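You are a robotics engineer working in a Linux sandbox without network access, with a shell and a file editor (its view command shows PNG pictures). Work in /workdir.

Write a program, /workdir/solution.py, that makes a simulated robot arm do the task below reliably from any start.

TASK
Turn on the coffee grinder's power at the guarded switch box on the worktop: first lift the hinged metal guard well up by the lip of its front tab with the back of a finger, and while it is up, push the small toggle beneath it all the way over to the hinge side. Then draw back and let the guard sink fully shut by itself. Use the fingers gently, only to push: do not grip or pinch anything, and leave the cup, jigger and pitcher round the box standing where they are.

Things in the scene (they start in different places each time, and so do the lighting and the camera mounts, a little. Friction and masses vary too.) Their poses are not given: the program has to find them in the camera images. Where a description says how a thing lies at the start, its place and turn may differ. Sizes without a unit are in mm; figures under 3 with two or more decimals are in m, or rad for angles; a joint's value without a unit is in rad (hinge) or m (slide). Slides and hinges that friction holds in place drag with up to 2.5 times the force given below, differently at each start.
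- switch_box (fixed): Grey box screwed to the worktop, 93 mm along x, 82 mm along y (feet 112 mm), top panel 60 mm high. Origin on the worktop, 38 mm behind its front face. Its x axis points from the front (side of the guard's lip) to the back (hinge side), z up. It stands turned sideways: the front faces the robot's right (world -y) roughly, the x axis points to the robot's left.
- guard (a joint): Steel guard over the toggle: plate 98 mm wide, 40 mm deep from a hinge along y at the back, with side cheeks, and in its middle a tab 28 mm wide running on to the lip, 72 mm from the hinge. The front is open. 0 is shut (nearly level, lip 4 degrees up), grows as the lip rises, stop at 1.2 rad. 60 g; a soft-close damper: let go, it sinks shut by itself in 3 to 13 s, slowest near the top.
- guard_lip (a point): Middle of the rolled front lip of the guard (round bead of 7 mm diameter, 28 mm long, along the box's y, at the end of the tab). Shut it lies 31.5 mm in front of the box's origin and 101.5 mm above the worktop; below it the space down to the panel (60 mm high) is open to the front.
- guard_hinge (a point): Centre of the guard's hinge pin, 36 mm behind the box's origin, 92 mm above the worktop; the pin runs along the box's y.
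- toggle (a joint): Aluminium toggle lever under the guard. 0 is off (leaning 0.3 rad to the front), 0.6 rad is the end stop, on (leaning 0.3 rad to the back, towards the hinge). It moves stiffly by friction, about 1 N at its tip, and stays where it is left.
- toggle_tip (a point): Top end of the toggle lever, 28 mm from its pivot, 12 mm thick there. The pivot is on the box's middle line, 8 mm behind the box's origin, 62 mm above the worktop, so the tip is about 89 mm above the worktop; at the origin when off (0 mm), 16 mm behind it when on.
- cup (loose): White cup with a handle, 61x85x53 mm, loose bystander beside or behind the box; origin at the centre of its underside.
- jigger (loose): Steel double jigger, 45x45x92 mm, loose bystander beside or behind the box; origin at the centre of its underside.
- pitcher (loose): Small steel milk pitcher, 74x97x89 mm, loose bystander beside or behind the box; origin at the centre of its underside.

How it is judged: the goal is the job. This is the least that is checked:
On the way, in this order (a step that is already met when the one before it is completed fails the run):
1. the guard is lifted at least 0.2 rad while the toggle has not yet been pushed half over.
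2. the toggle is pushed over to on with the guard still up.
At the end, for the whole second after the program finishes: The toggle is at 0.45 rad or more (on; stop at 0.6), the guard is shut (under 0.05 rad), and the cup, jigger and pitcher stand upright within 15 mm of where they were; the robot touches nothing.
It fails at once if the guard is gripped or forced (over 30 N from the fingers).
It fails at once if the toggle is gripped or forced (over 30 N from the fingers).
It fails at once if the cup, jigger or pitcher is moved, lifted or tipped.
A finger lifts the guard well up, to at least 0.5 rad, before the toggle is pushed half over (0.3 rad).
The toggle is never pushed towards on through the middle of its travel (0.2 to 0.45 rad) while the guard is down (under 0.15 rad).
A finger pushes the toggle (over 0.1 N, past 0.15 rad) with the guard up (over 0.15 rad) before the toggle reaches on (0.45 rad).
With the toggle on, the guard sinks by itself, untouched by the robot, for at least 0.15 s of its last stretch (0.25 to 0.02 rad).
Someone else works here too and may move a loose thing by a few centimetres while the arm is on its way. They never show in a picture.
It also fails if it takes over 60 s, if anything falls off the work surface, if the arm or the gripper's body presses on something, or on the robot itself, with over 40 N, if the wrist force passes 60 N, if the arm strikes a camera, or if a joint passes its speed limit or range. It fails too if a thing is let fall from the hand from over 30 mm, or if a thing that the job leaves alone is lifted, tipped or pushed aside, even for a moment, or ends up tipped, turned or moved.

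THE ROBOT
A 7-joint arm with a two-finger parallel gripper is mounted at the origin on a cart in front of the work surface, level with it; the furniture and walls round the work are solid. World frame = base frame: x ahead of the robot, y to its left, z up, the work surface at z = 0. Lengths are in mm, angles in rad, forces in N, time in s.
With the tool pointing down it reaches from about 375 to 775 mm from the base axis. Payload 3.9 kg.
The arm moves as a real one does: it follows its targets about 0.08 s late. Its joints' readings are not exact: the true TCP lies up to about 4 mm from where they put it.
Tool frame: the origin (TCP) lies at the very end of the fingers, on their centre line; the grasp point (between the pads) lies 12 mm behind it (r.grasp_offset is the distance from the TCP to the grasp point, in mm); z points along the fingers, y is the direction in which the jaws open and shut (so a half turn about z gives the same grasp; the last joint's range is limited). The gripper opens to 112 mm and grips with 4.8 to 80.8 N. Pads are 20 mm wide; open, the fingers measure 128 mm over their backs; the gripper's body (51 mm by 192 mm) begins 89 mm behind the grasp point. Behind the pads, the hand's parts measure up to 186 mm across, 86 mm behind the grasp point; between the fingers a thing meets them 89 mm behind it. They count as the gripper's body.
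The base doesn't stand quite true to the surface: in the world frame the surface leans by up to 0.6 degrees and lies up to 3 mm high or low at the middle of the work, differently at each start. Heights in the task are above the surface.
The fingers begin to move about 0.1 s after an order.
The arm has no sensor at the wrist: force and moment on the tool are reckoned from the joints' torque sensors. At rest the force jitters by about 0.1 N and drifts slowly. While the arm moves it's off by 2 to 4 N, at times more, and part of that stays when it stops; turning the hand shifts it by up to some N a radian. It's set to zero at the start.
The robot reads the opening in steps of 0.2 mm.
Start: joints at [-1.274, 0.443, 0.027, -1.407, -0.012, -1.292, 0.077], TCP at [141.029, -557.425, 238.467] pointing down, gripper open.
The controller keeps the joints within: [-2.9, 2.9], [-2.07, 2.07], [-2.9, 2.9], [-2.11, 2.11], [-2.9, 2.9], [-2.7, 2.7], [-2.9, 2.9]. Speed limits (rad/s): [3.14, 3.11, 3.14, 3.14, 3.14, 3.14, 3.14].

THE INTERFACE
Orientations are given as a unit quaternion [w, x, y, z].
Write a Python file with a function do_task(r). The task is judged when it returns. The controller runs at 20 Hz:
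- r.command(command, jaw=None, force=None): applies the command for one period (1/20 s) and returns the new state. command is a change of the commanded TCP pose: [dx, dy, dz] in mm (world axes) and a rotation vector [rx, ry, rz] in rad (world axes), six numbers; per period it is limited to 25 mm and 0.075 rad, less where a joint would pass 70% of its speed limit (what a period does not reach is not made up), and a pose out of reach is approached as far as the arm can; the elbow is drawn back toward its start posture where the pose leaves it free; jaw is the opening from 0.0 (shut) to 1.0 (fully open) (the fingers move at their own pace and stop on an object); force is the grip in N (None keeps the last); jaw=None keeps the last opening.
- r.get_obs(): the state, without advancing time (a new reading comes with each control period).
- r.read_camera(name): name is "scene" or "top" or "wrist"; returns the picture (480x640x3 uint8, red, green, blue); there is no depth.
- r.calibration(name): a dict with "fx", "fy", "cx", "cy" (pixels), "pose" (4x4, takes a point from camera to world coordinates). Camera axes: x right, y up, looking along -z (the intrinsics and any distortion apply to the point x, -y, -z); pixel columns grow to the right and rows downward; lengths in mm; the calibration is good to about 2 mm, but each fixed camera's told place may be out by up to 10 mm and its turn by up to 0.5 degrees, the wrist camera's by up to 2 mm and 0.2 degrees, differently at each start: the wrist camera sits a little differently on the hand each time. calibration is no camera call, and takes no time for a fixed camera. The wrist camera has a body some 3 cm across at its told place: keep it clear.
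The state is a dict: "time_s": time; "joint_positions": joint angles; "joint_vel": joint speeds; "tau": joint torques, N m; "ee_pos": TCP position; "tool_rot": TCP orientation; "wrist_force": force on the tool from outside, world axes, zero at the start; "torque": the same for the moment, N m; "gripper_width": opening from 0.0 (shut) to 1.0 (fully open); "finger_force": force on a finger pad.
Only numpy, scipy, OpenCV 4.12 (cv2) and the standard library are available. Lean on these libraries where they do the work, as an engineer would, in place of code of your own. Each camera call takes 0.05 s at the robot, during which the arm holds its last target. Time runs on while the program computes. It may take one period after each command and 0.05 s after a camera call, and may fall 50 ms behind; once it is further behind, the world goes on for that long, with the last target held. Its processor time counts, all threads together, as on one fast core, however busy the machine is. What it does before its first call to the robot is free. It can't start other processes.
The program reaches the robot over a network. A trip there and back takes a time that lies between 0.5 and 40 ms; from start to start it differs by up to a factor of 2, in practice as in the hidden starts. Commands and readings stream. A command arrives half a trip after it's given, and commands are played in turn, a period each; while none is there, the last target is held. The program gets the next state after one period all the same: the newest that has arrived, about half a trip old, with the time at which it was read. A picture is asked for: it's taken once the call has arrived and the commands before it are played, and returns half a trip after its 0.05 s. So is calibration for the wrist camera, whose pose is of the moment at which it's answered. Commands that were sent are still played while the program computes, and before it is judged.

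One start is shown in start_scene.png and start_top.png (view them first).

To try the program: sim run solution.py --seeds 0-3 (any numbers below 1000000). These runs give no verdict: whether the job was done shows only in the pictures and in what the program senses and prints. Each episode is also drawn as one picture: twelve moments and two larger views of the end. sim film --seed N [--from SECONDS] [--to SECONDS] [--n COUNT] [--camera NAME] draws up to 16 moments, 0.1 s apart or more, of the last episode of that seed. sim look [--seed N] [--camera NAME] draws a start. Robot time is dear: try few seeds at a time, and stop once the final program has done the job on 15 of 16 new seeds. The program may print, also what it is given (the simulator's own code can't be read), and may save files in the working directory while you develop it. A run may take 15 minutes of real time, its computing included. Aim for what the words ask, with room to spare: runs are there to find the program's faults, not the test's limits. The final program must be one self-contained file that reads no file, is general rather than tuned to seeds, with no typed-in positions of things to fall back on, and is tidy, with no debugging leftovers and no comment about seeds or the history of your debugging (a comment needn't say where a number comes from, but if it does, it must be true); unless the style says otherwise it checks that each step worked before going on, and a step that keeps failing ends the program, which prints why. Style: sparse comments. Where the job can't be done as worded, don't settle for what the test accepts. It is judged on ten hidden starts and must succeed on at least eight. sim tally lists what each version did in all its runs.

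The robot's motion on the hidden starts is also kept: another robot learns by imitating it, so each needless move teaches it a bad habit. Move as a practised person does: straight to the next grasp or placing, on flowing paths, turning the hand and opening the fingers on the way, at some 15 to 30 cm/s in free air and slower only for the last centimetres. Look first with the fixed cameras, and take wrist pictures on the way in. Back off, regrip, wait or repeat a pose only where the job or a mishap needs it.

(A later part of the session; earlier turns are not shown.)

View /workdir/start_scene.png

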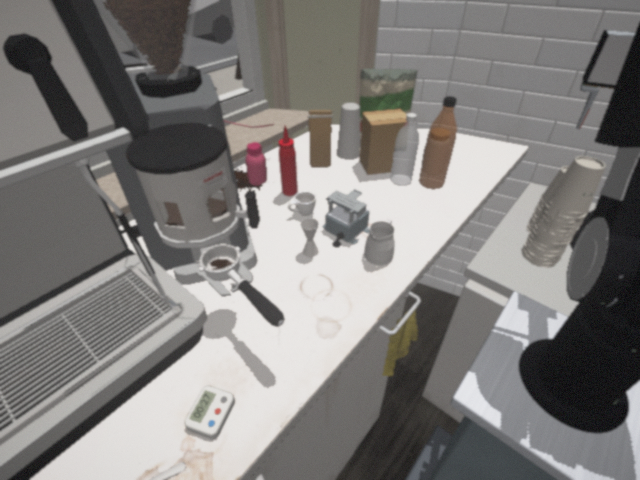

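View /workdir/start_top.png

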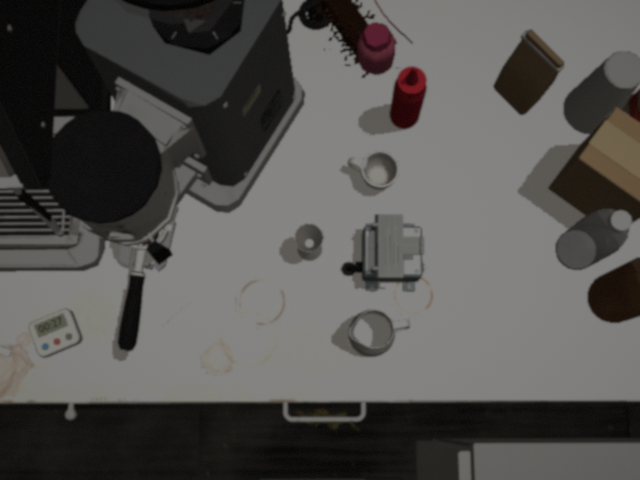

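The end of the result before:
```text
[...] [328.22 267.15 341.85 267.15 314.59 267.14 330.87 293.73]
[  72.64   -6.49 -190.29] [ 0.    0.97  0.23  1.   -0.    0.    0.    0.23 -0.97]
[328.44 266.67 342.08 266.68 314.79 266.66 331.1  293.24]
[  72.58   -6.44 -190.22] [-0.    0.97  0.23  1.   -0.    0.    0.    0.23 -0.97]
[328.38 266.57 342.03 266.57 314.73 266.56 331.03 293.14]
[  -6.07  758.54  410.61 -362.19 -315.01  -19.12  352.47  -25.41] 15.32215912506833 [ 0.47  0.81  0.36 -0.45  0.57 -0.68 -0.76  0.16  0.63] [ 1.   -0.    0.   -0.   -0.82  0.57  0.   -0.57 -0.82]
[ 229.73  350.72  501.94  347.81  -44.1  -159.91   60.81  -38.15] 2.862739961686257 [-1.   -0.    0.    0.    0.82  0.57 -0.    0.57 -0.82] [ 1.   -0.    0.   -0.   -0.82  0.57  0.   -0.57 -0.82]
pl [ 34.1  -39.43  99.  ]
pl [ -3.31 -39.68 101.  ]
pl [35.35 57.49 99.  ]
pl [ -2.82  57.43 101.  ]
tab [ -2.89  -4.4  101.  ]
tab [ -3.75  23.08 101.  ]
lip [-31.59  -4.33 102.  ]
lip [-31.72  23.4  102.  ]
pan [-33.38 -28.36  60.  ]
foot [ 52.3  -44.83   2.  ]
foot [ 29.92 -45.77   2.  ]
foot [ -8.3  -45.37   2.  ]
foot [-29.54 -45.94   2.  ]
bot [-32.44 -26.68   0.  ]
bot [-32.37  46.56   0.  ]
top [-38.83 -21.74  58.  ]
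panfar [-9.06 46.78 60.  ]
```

```bash
cd /workdir; cat > solution.py <<'E'
"""Lift the switch guard with the back of a finger, push the toggle on, let the guard sink shut.

Box frame: x from front to back, z up, mm. A box pose is (x, y, z, yaw) in the world.
"""
import cv2
import numpy as np
from scipy.interpolate import CubicSpline
from scipy.optimize import least_squares
from scipy.spatial.transform import Rotation

cv2.setNumThreads(1)

DT = 0.05
HINGE = np.array([36.0, 0.0, 92.0])
LIP = np.array([-31.5, 0.0, 101.5])
LIP_RADIUS = 3.5

# The shut fingers point at the box's front, pitched down, one above the other.
PITCH = np.radians(50)
ALONG = np.array([np.cos(PITCH), 0.0, -np.sin(PITCH)])
BACK = np.array([np.sin(PITCH), 0.0, np.cos(PITCH)])
HAND = np.column_stack([(0, -1, 0), -BACK, ALONG])
TIP_EDGE = 8.0 * BACK
LOOK = np.array([-82.0, 0.0, 136.0])
LIFT = 1.0
PUSH_HEIGHT = 85.0
STOP_X = 10.0
STOP_FORCE = 4.0


class Failure(Exception):
    pass


def mirrored(edges):
    edges = np.array(edges, float)
    return np.concatenate([edges, edges * (1, -1, 1)])


def sample(edges, spacing):
    """Points along the edges, each paired with one 1 mm further on: shape (n, 2, 3)."""
    pairs = []
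    for a, b in np.array(edges, float):
        length = np.linalg.norm(b - a)
        for s in np.linspace(1.5, length - 1.5, int(length / spacing) + 1):
            pairs.append([a + (b - a) * s / length, a + (b - a) * (s + 1) / length])
    return np.array(pairs)


GUARD_EDGES = mirrored([
    [(35, 0, 99), (35, 49, 99)], [(35, 49, 99), (-4, 49, 101.5)],
    [(-4, 49, 101.5), (-4, 14, 101.5)], [(-4, 14, 101.5), (-31, 14, 103)],
    [(-34.5, 14, 100), (-34.5, 0, 100)]])
PANEL_EDGES = mirrored([
    [(52, 0, 60), (52, 35, 60)], [(-36, 16, 60), (-36, 36, 60)], [(-33, 38, 60), (-6, 38, 60)]])
FOOT_EDGES = np.array([[(x0, y0, 2), (x1, y1, 2)] for a, b in ((30, 48), (-31, -12))
                       for x0, y0, x1, y1 in ((a, 44, a, 56), (a, 56, b, 56), (b, 44, b, 56))])
GLAND = np.array([76.0, 21.0, 10.0])
BODY_EDGES = [*(FOOT_EDGES * (1, -1, 1)),
              [(-36, -36, 60), (-36, -8, 60)], [(-33, -38, 60), (20, -38, 60)],
              [(-16, 38, 60), (8, 38, 60)]]


def turn(yaw):
    return Rotation.from_euler("z", yaw).as_matrix()


def to_world(box, points):
    return np.asarray(points) @ turn(box[3]).T + box[:3]


def to_box(box, points):
    return (points - box[:3]) @ turn(box[3])


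def swing(points, angle):
    """Where points of the shut guard are once it is lifted by angle."""
    return (points - HINGE) @ Rotation.from_euler("y", angle).as_matrix().T + HINGE


def project(cam, points):
    q = (points - cam["pose"][:3, 3]) @ cam["pose"][:3, :3]
    return np.stack([cam["cx"] - cam["fx"] * q[..., 0] / q[..., 2],
                     cam["cy"] + cam["fy"] * q[..., 1] / q[..., 2]], -1)


def lookup(image, pixels):
    return cv2.remap(image, pixels.astype(np.float32), None, cv2.INTER_LINEAR,
                     borderMode=cv2.BORDER_REPLICATE)


def edge_field(image, floor, blur):
    """Gradient direction as (cos, sin) of twice its angle, fading out where contrast is under floor."""
    gx, gy = cv2.Sobel(image, -1, 1, 0, scale=0.125), cv2.Sobel(image, -1, 0, 1, scale=0.125)
    weight = 1 / (gx * gx + gy * gy + floor ** 2)
    return cv2.GaussianBlur(cv2.merge([(gx * gx - gy * gy) * weight, 2 * gx * gy * weight]), None, blur)


def find_box(image, cam):
    """Rough box pose and its match score, from plan views of the top picture."""
    step, margin = 2.0, 48
    xs, ys = np.arange(330, 830, step), np.arange(-330, 250, step)
    gray = cv2.cvtColor(image, cv2.COLOR_RGB2GRAY).astype(np.float32)
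    gray /= np.percentile(gray, 75)

    def plan(z):
        return lookup(gray, project(cam, np.stack(np.broadcast_arrays(xs, ys[:, None], z), -1)))

    def shifted(layer, point):
        j, i = np.round(point[:2] / step).astype(int) + margin
        return layer[i:i + len(ys) - 2 * margin, j:j + len(xs) - 2 * margin]

    layers = [(sample(edges, 5), edge_field(plan(edges[..., 2].mean()), 0.03, 0.8))
              for edges in (GUARD_EDGES, PANEL_EDGES, FOOT_EDGES)]
    dark = cv2.GaussianBlur((plan(GLAND[2]) < 0.25).astype(np.float32), None, 2.5)
    count = sum(len(pairs) for pairs, _ in layers)
    matches = []
    for yaw in np.radians(np.arange(48, 133, 3)):
        rot = turn(yaw)
        score = 0.15 * count * shifted(dark, rot @ GLAND)
        for pairs, field in layers:
            across = field @ np.float32([np.cos(2 * yaw), np.sin(2 * yaw)])
            for a, b in pairs:
                score += (1 if abs(b - a)[1] > 0.5 else -1) * shifted(across, rot @ a)
        _, best, _, (j, i) = cv2.minMaxLoc(score)
        matches.append((best / count, xs[j + margin], ys[i + margin], yaw))
    best, x, y, yaw = max(matches)
    return np.array([x, y, 0.0, yaw]), best


class WristView:
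    """A wrist picture that edge models are matched against."""

    def __init__(self, image, cam):
        self.cam = cam
        self.log = np.log(image.astype(np.float32) + 25)
        self.field = edge_field(cv2.cvtColor(self.log, cv2.COLOR_RGB2GRAY), 0.015, 0.9)

    def edges(self, pairs):
        pixels = project(self.cam, pairs)
        tangent = pixels[..., 1, :] - pixels[..., 0, :]
        tangent /= np.linalg.norm(tangent, axis=-1, keepdims=True)
        return pixels[..., 0, :], tangent[..., ::-1] * (1, -1)

    def scores(self, candidates):
        pixels, normal = self.edges(candidates)
        field = lookup(self.field, pixels)
        nx, ny = normal[..., 0], normal[..., 1]
        return (field[..., 0] * (nx * nx - ny * ny) + field[..., 1] * 2 * nx * ny).mean(-1)

    def snap(self, pairs, reach):
        """The strongest picture edge within reach pixels of each model point."""
        pixels, normal = self.edges(pairs)
        offsets = np.arange(-reach - 0.5, reach + 0.6, 0.25)
        profile = lookup(self.log, pixels[:, None] + offsets[:, None] * normal[:, None])
        slope = np.linalg.norm(profile[:, 4:] - profile[:, :-4], axis=-1)
        slope = cv2.GaussianBlur(slope, (7, 1), 1.5)
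        peak = slope.argmax(1)
        found = (slope.max(1) > 0.03) & (peak > 0) & (peak < slope.shape[1] - 1)
        return pixels + offsets[peak + 2, None] * normal, normal, found

    def refine_box(self, rough):
        """Box pose, and the share of the model's edges that lie on picture edges."""
        edges = [*GUARD_EDGES, *BODY_EDGES]
        pairs = sample(edges, 6)
        grid = np.arange(-27, 27.1, 1.5)
        shifts = np.stack(np.meshgrid(grid, grid, 0), -1).reshape(-1, 3)
        scores = self.scores(to_world(rough, pairs) + shifts[:, None, None])
        box = rough + np.append(shifts[scores.argmax()], 0)
        pairs = sample(edges, 2.5)
        for reach in (4, 3, 2):
            seen, normal, found = self.snap(to_world(box, pairs), reach)

            def misfit(pose):
                off = ((project(self.cam, to_world(pose, pairs[:, 0])) - seen) * normal).sum(1)
                return np.append(off[found], pose[2] / 4)

            fit = least_squares(misfit, box, loss="cauchy", f_scale=0.6, x_scale=(1, 1, 1, 0.02),
                                ftol=1e-3, max_nfev=12)
            box = fit.x
        return box, np.sum(abs(fit.fun) < 1) / len(pairs)

    def guard_angle(self, box):
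        angles = np.arange(-0.04, 1.21, 0.01)
        pairs = sample(GUARD_EDGES, 3)
        scores = self.scores(to_world(box, np.array([swing(pairs, a) for a in angles])))
        return angles[scores.argmax()], scores.max()


def look(r):
    return WristView(r.read_camera("wrist"), r.calibration("wrist"))


def pace(path, speed, accel=700.0):
    """One sample of the path per period, from rest to rest, with the share of the way done."""
    gaps = np.linalg.norm(np.diff(path, axis=0), axis=1)
    s = np.append(0, np.cumsum(gaps))
    v = np.broadcast_to(speed, s.shape).astype(float)
    v[[0, -1]] = 0
    v = np.sqrt((v ** 2 + 2 * accel * abs(s[:, None] - s)).min(1))
    t = np.append(0, np.cumsum(2 * gaps / (v[1:] + v[:-1])))
    done = np.interp(np.arange(-DT, t[-1] + 3 * DT, DT), t, s)
    done = np.convolve(done, np.ones(3) / 3, "valid")
    return np.column_stack([np.interp(done, s, c) for c in path.T]), done / s[-1]


def bezier(a, b, c, d):
    u = np.linspace(0, 1, 100)[:, None]
    return (1 - u) ** 3 * a + 3 * u * (1 - u) ** 2 * b + 3 * u * u * (1 - u) * c + u ** 3 * d


class Arm:
    def __init__(self, r):
        self.r = r
        self.obs = r.get_obs()
        self.pos = np.array(self.obs["ee_pos"])
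        self.rot = Rotation.from_quat(np.roll(self.obs["tool_rot"], -1))

    def step(self, pos, rot=None):
        rot = self.rot if rot is None else rot
        change = np.append(pos - self.pos, (rot * self.rot.inv()).as_rotvec())
        self.obs = self.r.command(change, jaw=0.0, force=10.0)
        self.pos, self.rot = pos, rot

    def follow(self, path, speed, rot=None, limit=None):
        """Move along a world path, turning to rot; give up if the force changes by over limit."""
        start, rest = self.rot, self.obs["wrist_force"]
        swivel = np.zeros(3) if rot is None else (rot * start.inv()).as_rotvec()
        for pos, share in zip(*pace(path, speed)):
            self.step(pos, Rotation.from_rotvec(swivel * share) * start)
            if limit and np.linalg.norm(self.obs["wrist_force"] - rest) > limit:
                return False
        return True


def hand_for(box):
    return Rotation.from_matrix(turn(box[3]) @ HAND)


def approach(arm, box):
    """Arch over the bottles and come down along the fingers in front of the box."""
    goal = to_world(box, LOOK)
    lead = 0.3 * (goal - arm.pos) * (1, 1, 0) + (0, 0, 60)
    tail = to_world(box, LOOK - 130 * ALONG) - lead * (0.6, 0, 0)
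    arm.follow(bezier(arm.pos, arm.pos + lead, tail, goal), np.interp(np.arange(100), (0, 75, 99), (280, 280, 90)),
               hand_for(box))


def under_lip(angle):
    """TCP at which the lip of the guard, lifted by angle, rests on the finger's back."""
    return swing(LIP, angle) + 15 * ALONG - (9.5 + LIP_RADIUS) * BACK


def lift_guard(arm, box):
    entry = under_lip(0) - 7 * BACK
    knots = np.array([to_box(box, arm.pos), entry - 22 * ALONG - 2 * BACK, entry - 3 * ALONG,
                      *[under_lip(a) for a in np.linspace(0.08, LIFT, 6)]])
    s = np.append(0, np.cumsum(np.linalg.norm(np.diff(knots, axis=0), axis=1)))
    u = np.linspace(0, s[-1], 150)
    speed = np.interp(u, s[:5], (150, 110, 45, 45, 70))
    return arm.follow(to_world(box, CubicSpline(s, knots, bc_type="natural")(u)), speed, hand_for(box), limit=15)


def push_toggle(arm, box):
    """Drop in front of the toggle and push it to its stop; returns where the fingertip met it."""
    start = to_box(box, arm.pos)
    front = np.array([-8.0, 0.0, PUSH_HEIGHT]) - TIP_EDGE
    end = np.array([STOP_X + 7, 0.0, PUSH_HEIGHT]) - TIP_EDGE
    path = np.vstack([bezier(start, start - (14, 0, 22), front - (16, 0, 0), front),
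                      np.linspace(front, end, 51)[1:]])
    speed = np.interp(np.arange(150), (50, 90, 120, 128), (150, 55, 45, 14))
    forward = turn(box[3])[:, 0]
    forces = []
    for pos in pace(to_world(box, path), speed)[0]:
        arm.step(pos)
        tip = to_box(box, arm.obs["ee_pos"]) + TIP_EDGE
        if tip[2] < PUSH_HEIGHT + 3 and tip[0] > -8:
            forces.append(-arm.obs["wrist_force"] @ forward)
            if forces[-1] - np.median(forces) > STOP_FORCE:
                return tip[0]
    return None


def draw_back(arm, box):
    start = to_box(box, arm.pos)
    arm.follow(to_world(box, bezier(start, start - 25 * ALONG - (12, 0, 0), LOOK + (25, 0, -15), LOOK)), 160)


def do_task(r):
    box, score = find_box(r.read_camera("top"), r.calibration("top"))
    print(box, score)
    arm = Arm(r)
    approach(arm, box)
    box, share = look(r).refine_box(box)
    print(box, share)
    print(lift_guard(arm, box))
    print(look(r).guard_angle(box))
    r.box = box
    print(push_toggle(arm, box))
    look(r)
    draw_back(arm, box)
    for k in range(12):
        print(look(r).guard_angle(box))
        for _ in range(5):
            arm.step(arm.pos)
E
cat > wrap.txt <<'E'

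import pickle as _pk, glob as _gl
_task = do_task
class _Rec:
    def __init__(s, r): s.r=r; s.log=[]; s.pics=[]; s.p=np.array(r.get_obs()['ee_pos'])
    def get_obs(s): return s.r.get_obs()
    def command(s,c,jaw=None,force=None):
        o=s.r.command(c,jaw,force); s.p=s.p+c[:3]; s.log.append((s.p,o)); return o
    def read_camera(s,n):
        i=s.r.read_camera(n); s.pics.append([n,i,None,s.r.get_obs(),len(s.log)]); return i
    def calibration(s,n):
        c=s.r.calibration(n); s.pics[-1][2]=c; return c
def do_task(r):
    q=_Rec(r)
    try: _task(q)
    finally:
        n=len(_gl.glob('/workdir/d/r_*.pkl')); print('rec',n)
        _pk.dump((q.log,q.pics),open('/workdir/d/r_%d.pkl'%n,'wb'))
E
cat > t3.py <<'E'
from solution import *
import pickle,time
np.set_printoptions(precision=2,suppress=True,linewidth=200)
def over(im,cam,box,al=0,k=4,roi=(110,350,200,440)):
    a=cv2.resize(im[roi[0]:roi[1],roi[2]:roi[3]],None,fx=k,fy=k,interpolation=cv2.INTER_CUBIC)
    a=cv2.convertScaleAbs(a,alpha=1.5)
    for p in project(cam,to_world(box,np.vstack([swing(sample(GUARD_EDGES,4)[:,0],al),sample(BODY_EDGES,4)[:,0]]))):
        cv2.circle(a,tuple(int(x) for x in (p-(roi[2],roi[0])+.5)*k),1,(0,255,0),-1)
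    return a[...,::-1]
if __name__=='__main__':
    top,box,L,P=pickle.load(open('d/p.pkl','rb'))
    t=time.time();b0,s=find_box(*top);print(b0,s,time.time()-t);o=[]
    for p in P:
        t=time.time();v=WristView(*p['wrist']);t1=time.time();b,s=v.refine_box(b0);t2=time.time();print(b,s,v.guard_angle(b),t1-t,t2-t1,time.time()-t2)
        o.append(over(*p['wrist'],b))
    cv2.imwrite('d/a.png',np.hstack(o[:2]))
E
python3 t3.py
```

View /workdir/d/a.png

```text
[534.   -34.     0.     1.57] 0.6700869202613831 0.09002542495727539
[524.13 -31.69  -1.51   1.56] 0.8240740740740741 (np.float64(6.938893903907228e-18), np.float64(0.7645695928521357)) 0.0068318843841552734 0.04939723014831543 0.006218671798706055
[524.4  -32.09  -1.27   1.56] 0.8194444444444444 (np.float64(6.938893903907228e-18), np.float64(0.7181999814115198)) 0.00392913818359375 0.027535438537597656 0.006417989730834961
[524.32 -31.54  -1.69   1.55] 0.6574074074074074 (np.float64(0.010000000000000009), np.float64(0.5585844713143883)) 0.004810810089111328 0.02734827995300293 0.006584882736206055
```

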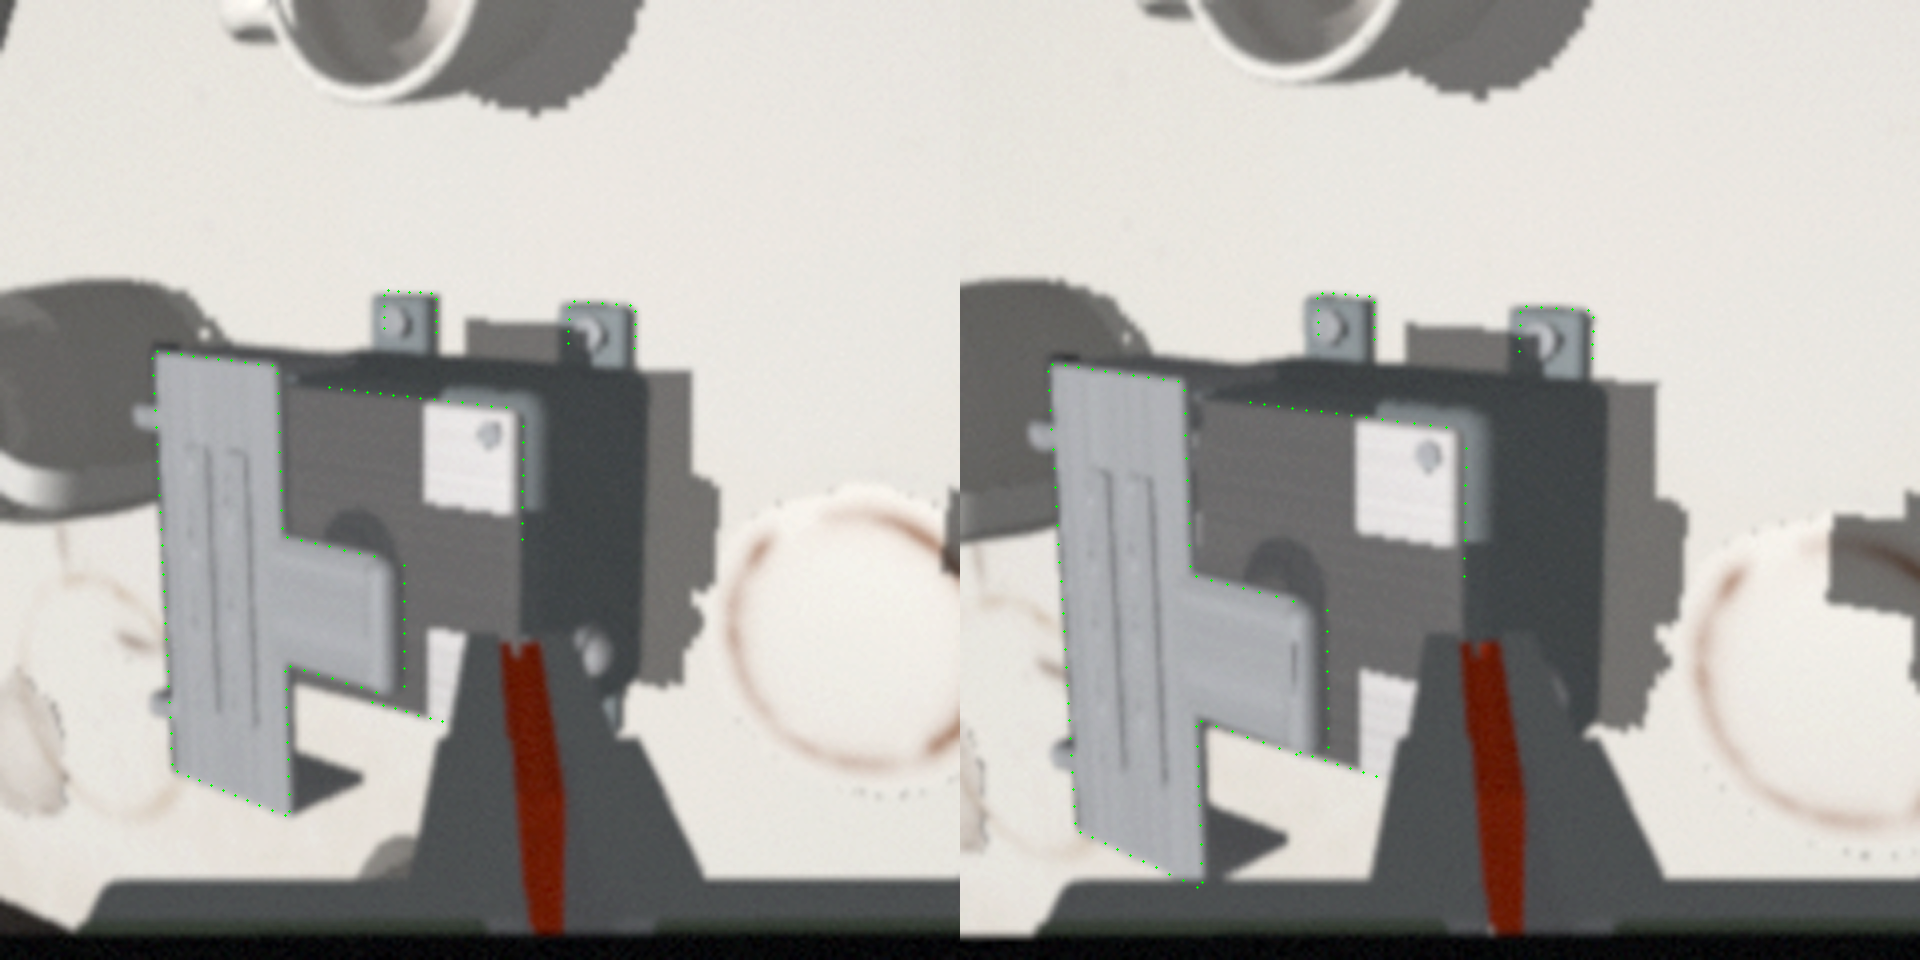

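```bash
cd /workdir; cat solution.py wrap.txt > dev.py; sim run dev.py --seeds 0; cat > t4.py <<'E'
from t3 import *
import sys
n=int(sys.argv[1])
L,P=pickle.load(open('d/r_%d.pkl'%n,'rb'))
b0,s=find_box(*P[0][1:3]);b,s=WristView(*P[1][1:3]).refine_box(b0)
if len(sys.argv)>2:
  for p,o in L[P[1][4]-6:P[1][4]+95]:
    print('%.2f'%o['time_s'],to_box(b,p)+TIP_EDGE,to_box(b,o['ee_pos'])+TIP_EDGE,o['wrist_force']@turn(b[3]),'%.1f'%o['finger_force'])
o=[over(p[1],p[2],b,WristView(p[1],p[2]).guard_angle(b)[0],k=3,roi=(140,350,220,430)) for p in P[1:7]]
while len(o)<6:o.append(o[0]*0)
cv2.imwrite('d/a.png',np.vstack([np.hstack(o[:3]),np.hstack(o[3:])]))
E
python3 t4.py 0 v
```

View /workdir/d/a.png

```text
seed 0: ran (13.71 s, 0.12 s of it while the program computed)
  peaks (forces smoothed over 0.04 s; joint_speed as a share of its limit): {'wrist_N': 12.26, 'joint_speed': 0.11}
  printed:
    [534.         -34.           0.           1.57079633] 0.6700869202613831
    [525.56504538 -30.61657919  -0.89037047   1.56872019] 0.7314814814814815
    True
    (np.float64(0.6100000000000001), np.float64(0.21818691571224028))
    7.171023436331124
    (np.float64(0.7700000000000001), np.float64(0.3172864693297036))
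    (np.float64(0.7500000000000001), np.float64(0.33561056280367974))
    (np.float64(0.7400000000000001), np.float64(0.3740177893328653))
    (np.float64(0.7100000000000001), np.float64(0.5076985398752226))
    (np.float64(0.6700000000000002), np.float64(0.6186392321419278))
    (np.float64(0.6200000000000001), np.float64(0.7394257099907461))
    (np.float64(0.5900000000000001), np.float64(0.6732961616810399))
    (np.float64(0.49000000000000016), np.float64(0.5765204967054295))
    (np.float64(0.46000000000000013), np.float64(0.5573538232459101))
    (np.float64(0.4100000000000001), np.float64(0.521522351801386))
    (np.float64(0.3600000000000001), np.float64(0.5223162629974304))
    (np.float64(0.2900000000000001), np.float64(0.5048096802557074))
    rec 0
seed 0 drawn, picture: /workdir/pics/film_3_0.png
1 run
2.79 [-84.84  -3.87 148.43] [-91.45   2.96 155.84] [-3.7   9.12  1.17] 0.0
2.84 [-82.44  -5.9  145.76] [-88.02  -0.32 152.24] [-4.82  9.37  1.1 ] 0.0
2.89 [-80.75  -7.33 143.82] [-84.94  -3.17 148.94] [-4.42  8.71  1.22] 0.0
2.94 [-79.85  -8.09 142.77] [-82.43  -5.39 146.13] [-3.77  7.4   1.53] 0.0
2.99 [-79.35  -8.52 142.18] [-80.53  -6.96 144.08] [-3.59  8.2   0.86] 0.0
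3.04 [-79.22  -8.62 142.04] [-78.94  -8.13 143.04] [-3.27  7.69  0.74] 0.0
3.25 [-79.04  -8.55 141.82] [-77.81  -9.6  142.78] [-4.42  7.07  0.89] 0.0
3.30 [-78.32  -8.27 140.94] [-78.34  -9.33 142.58] [-4.04  7.3   0.87] 0.0
3.35 [-76.7   -7.64 138.98] [-78.66  -9.16 142.42] [-4.24  7.43  1.04] 0.0
3.40 [-74.01  -6.6  135.69] [-78.81  -9.42 142.07] [-4.05  8.31  1.23] 0.0
3.45 [-70.48  -5.3  131.32] [-78.56 -10.32 140.76] [-4.94  7.89  2.29] 0.0
3.50 [-66.54  -3.95 126.34] [-76.48  -9.67 137.72] [-3.77  8.81  2.45] 0.0
3.55 [-62.64  -2.76 121.21] [-72.86  -7.91 133.48] [-3.17  9.65  1.38] 0.0
3.60 [-58.94  -1.8  116.17] [-68.56  -5.94 128.73] [-3.98  9.78  0.58] 0.0
3.65 [-55.45  -1.06 111.21] [-64.17  -4.26 123.73] [-4.22  9.38  0.05] 0.0
3.70 [-52.16  -0.53 106.34] [-60.06  -2.93 118.56] [-3.8   9.48  0.43] 0.0
3.75 [-49.04  -0.18 101.56] [-56.29  -1.92 113.36] [-3.36  9.7  -0.74] 0.0
3.80 [-46.16   0.02  96.99] [-52.84  -1.19 108.21] [-4.76  9.48  0.91] 0.0
3.85 [-43.51   0.09  92.81] [-49.63  -0.67 103.18] [-5.28  9.77  1.56] 0.0
3.90 [-40.97   0.1   89.28] [-46.66  -0.33  98.39] [-4.88  9.4   1.18] 0.0
3.95 [-38.43   0.07  86.57] [-43.94  -0.12  93.99] [-4.25 10.42  1.33] 0.0
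4.00 [-35.8    0.03  84.91] [-41.35   0.01  90.2 ] [-3.42 10.63  1.69] 0.0
4.05 [-33.21  -0.01  84.58] [-38.77   0.1   87.23] [-2.79 10.28  1.08] 0.0
4.10 [-31.01  -0.02  85.33] [-36.17   0.18  85.34] [-3.1  10.06  0.92] 0.0
4.15 [-29.15  -0.02  86.61] [-33.47   0.3   84.42] [-2.69  9.53  1.44] 0.0
4.20 [-27.54  -0.02  88.16] [-30.81   0.62  83.92] [-2.57  9.53  1.36] 0.0
4.25 [-26.12  -0.02  89.91] [-28.53   1.02  83.96] [-3.28  8.24  1.18] 0.0
4.30 [-24.89  -0.01  91.83] [-26.87   1.04  84.99] [-3.41  8.25 -0.09] 0.0
4.35 [-23.85  -0.01  93.96] [-25.8    0.54  86.85] [-3.89  9.42 -1.01] 0.0
4.40 [-22.98  -0.01  96.37] [-25.44   0.01  88.94] [-5.26 10.71 -2.13] 0.7
4.45 [-22.23  -0.01  99.1 ] [-25.1   -0.46  91.45] [-6.46 11.28 -1.85] 1.3
4.50 [-21.45  -0.01 102.12] [-24.58  -0.4   94.38] [-7.59  9.81 -0.32] 1.5
4.55 [-20.41  -0.01 105.3 ] [-23.88  -0.33  97.48] [-8.2   8.81  0.28] 1.7
4.60 [-18.97  -0.01 108.47] [-23.    -0.29 100.75] [-8.94  7.74  0.61] 1.9
4.65 [-17.25  -0.01 111.51] [-21.88  -0.24 104.13] [-10.04   7.73   0.7 ] 2.1
4.70 [-15.35  -0.01 114.45] [-20.61  -0.27 107.5 ] [-9.57  8.04  1.84] 2.1
4.75 [-13.32  -0.01 117.3 ] [-19.07  -0.28 110.84] [-9.23  8.9   0.83] 1.7
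4.80 [-11.19  -0.01 120.08] [-17.15  -0.29 114.15] [-8.48 10.34  0.74] 1.5
4.85 [ -8.94  -0.01 122.76] [-15.    -0.37 117.4 ] [-8.44 10.61  0.68] 1.3
4.90 [ -6.56  -0.01 125.32] [-12.63  -0.58 120.57] [-7.18 11.02  0.33] 1.1
4.95 [ -4.05  -0.01 127.76] [-10.05  -0.76 123.39] [-6.72 10.46 -0.23] 1.0
5.00 [ -1.4   -0.01 130.05] [ -7.43  -0.85 125.99] [-7.01 10.83 -0.26] 0.9
5.05 [  1.37  -0.01 132.19] [ -4.7   -0.84 128.44] [-6.89  9.64  0.68] 0.9
5.10 [  4.27  -0.01 134.14] [ -1.92  -0.8  130.74] [-6.93  9.92  0.91] 0.8
5.15 [  7.27  -0.01 135.94] [  0.94  -0.72 132.89] [-7.29 10.15  0.96] 0.7
5.20 [ 10.04  -0.01 137.47] [  3.91  -0.59 134.85] [-7.59 10.38  1.6 ] 0.7
5.25 [ 12.07  -0.01 138.56] [  6.97  -0.42 136.69] [-7.58  9.77  1.46] 0.7
5.30 [ 13.08  -0.01 139.09] [  9.78  -0.27 138.29] [-6.87  7.53  0.36] 1.0
5.35 [ 13.35  -0.01 139.23] [ 12.06  -0.15 139.57] [-5.34  8.52 -0.13] 0.8
5.52 [ 13.19  -0.01 138.98] [ 13.94   0.16 140.32] [-5.31  9.79  1.04] 0.0
5.57 [ 12.56  -0.01 138.  ] [ 13.82   0.2  140.28] [-4.88  9.62  1.12] 0.0
5.62 [ 11.14  -0.01 135.79] [ 13.24   0.35 140.12] [-4.59 10.01  1.29] 0.0
5.67 [  8.76  -0.01 132.12] [ 12.4    0.59 139.87] [-4.54  9.23  1.26] 0.0
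5.72 [  5.5   -0.01 127.12] [ 11.33   0.98 139.16] [-5.03  8.92  1.73] 0.0
5.77 [  1.7   -0.01 121.22] [ 10.46   1.82 136.68] [-3.95 10.12  2.7 ] 0.0
5.82 [ -2.27  -0.01 114.89] [  9.35   2.05 131.96] [-2.79 10.36  1.63] 0.0
5.87 [ -6.08  -0.01 108.44] [  7.25   1.43 125.9 ] [-2.19  8.34  2.28] 0.0
5.92 [ -9.46  -0.01 102.11] [  3.35   0.97 118.79] [-5.06  8.55  1.53] 0.0
5.97 [-12.02  -0.01  96.19] [ -1.4    0.81 111.3 ] [-5.09  8.67  1.68] 0.0
6.02 [-13.32  -0.01  91.05] [ -5.85   0.76 104.07] [-3.25  9.23  0.77] 0.0
6.07 [-12.73  -0.01  87.1 ] [-9.45  0.72 97.45] [-3.16  8.8   0.51] 0.0
6.12 [-10.23  -0.01  85.28] [-11.69   0.73  91.74] [-3.01  9.75 -1.07] 0.0
6.17 [-7.57 -0.01 85.01] [-12.6   -0.01  87.68] [-2.23  8.72 -0.61] 0.0
6.22 [-5.03 -0.01 85.01] [-13.36  -1.16  85.62] [-4.3   7.55 -0.1 ] 0.0
6.27 [-2.57 -0.01 85.01] [-12.79  -1.16  84.48] [-4.34  8.19 -0.31] 0.0
6.32 [-0.19 -0.01 85.01] [-10.42  -0.34  83.39] [-3.66  8.54  0.37] 0.0
6.37 [ 2.03 -0.01 85.01] [-6.87  0.24 82.72] [-3.49  7.77  0.19] 0.0
6.42 [ 3.91 -0.01 85.01] [-3.56  0.5  82.56] [-7.21  8.35  1.9 ] 1.4
6.47 [ 5.32 -0.01 85.01] [-1.28  0.42 82.77] [-7.34  9.05  3.05] 1.4
6.52 [ 6.31 -0.01 85.01] [ 0.97  0.38 83.44] [-7.2   9.36  3.42] 1.4
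6.57 [ 7.09 -0.01 85.01] [ 3.05  0.36 84.1 ] [-6.49  9.88  1.79] 1.3
6.62 [ 7.79 -0.01 85.01] [ 4.66  0.34 84.47] [-5.81  9.95  1.03] 1.1
6.67 [ 8.49 -0.01 85.01] [ 5.83  0.32 84.67] [-5.53  9.88  0.2 ] 1.0
6.72 [ 9.19 -0.01 85.01] [ 6.72  0.29 84.78] [-5.47  9.85 -0.2 ] 1.3
6.77 [ 9.89 -0.01 85.01] [ 6.91  0.27 84.66] [-8.61 10.54  0.08] 2.6
6.82 [10.59 -0.01 85.01] [ 7.02  0.25 84.68] [-10.2   11.33  -0.17] 3.4
6.87 [11.29 -0.01 85.01] [ 7.09  0.25 84.64] [-11.15  11.58   0.38] 4.0
6.92 [11.99 -0.01 85.01] [ 7.17  0.25 84.58] [-12.78  11.88   1.48] 4.9
7.08 [11.73 -0.01 85.18] [ 7.27  0.24 84.57] [-14.76  12.49   1.93] 5.9
7.12 [10.76 -0.01 85.84] [ 7.26  0.24 84.57] [-14.45  12.54   1.84] 5.7
7.17 [ 8.59 -0.01 87.32] [ 7.19  0.25 84.58] [-12.81  12.3    1.63] 5.0
7.22 [ 4.98 -0.01 89.76] [ 7.05  0.25 84.6 ] [-10.26  11.76   1.33] 3.8
7.28 [-0.06 -0.01 93.13] [ 6.93  0.57 85.01] [-8.09  7.82 -3.75] 2.2
7.33 [-6.12 -0.01 97.15] [ 6.93  1.08 87.34] [-3.92  8.95 -1.45] 0.4
7.38 [-12.72  -0.01 101.49] [ 5.66  1.45 91.6 ] [-2.13  9.66  0.19] 0.0
7.42 [-19.43  -0.01 105.86] [ 1.49  0.41 96.63] [-2.52  8.89 -0.31] 0.0
7.47 [-26.15  -0.01 110.2 ] [ -5.26  -0.44 101.32] [-4.16  7.19 -0.2 ] 0.0
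7.53 [-32.89  -0.01 114.51] [-12.62  -0.72 105.74] [-3.03  7.04  1.1 ] 0.0
7.58 [-39.64  -0.01 118.8 ] [-19.73  -0.81 110.12] [-2.44  7.68  0.5 ] 0.0
7.62 [-46.41  -0.01 123.06] [-26.62  -0.87 114.46] [-2.21  7.29 -0.18] 0.0
7.67 [-53.2   -0.01 127.29] [-33.41  -0.93 118.75] [-1.96  7.96  0.3 ] 0.0
7.72 [-59.77  -0.01 131.36] [-40.16  -1.   123.02] [-2.06  7.73 -0.83] 0.0
7.78 [-65.62  -0.01 134.95] [-46.94  -1.09 127.31] [-1.35  7.4  -0.07] 0.0
7.83 [-70.26  -0.01 137.77] [-53.59  -1.25 131.55] [-3.29  8.26  0.54] 0.0
7.88 [-73.35  -0.01 139.64] [-59.81  -1.41 135.46] [-3.13  7.41  1.76] 0.0
7.92 [-75.05  -0.01 140.67] [-65.47  -1.37 138.71] [-3.83  7.35  0.39] 0.0
7.97 [-75.7   -0.01 141.06] [-69.96  -1.35 141.04] [-4.61  8.46  1.28] 0.0
8.03 [-75.86  -0.01 141.15] [-72.87  -1.25 142.44] [-3.91  8.44  1.56] 0.0
8.19 [-75.86  -0.01 141.15] [-75.18  -0.61 143.32] [-2.92  7.78  1.35] 0.0
8.24 [-75.86  -0.01 141.15] [-75.34  -0.51 143.31] [-3.03  8.07  1.53] 0.0
8.29 [-75.86  -0.01 141.15] [-75.5   -0.51 143.34] [-3.04  8.12  1.65] 0.0
```

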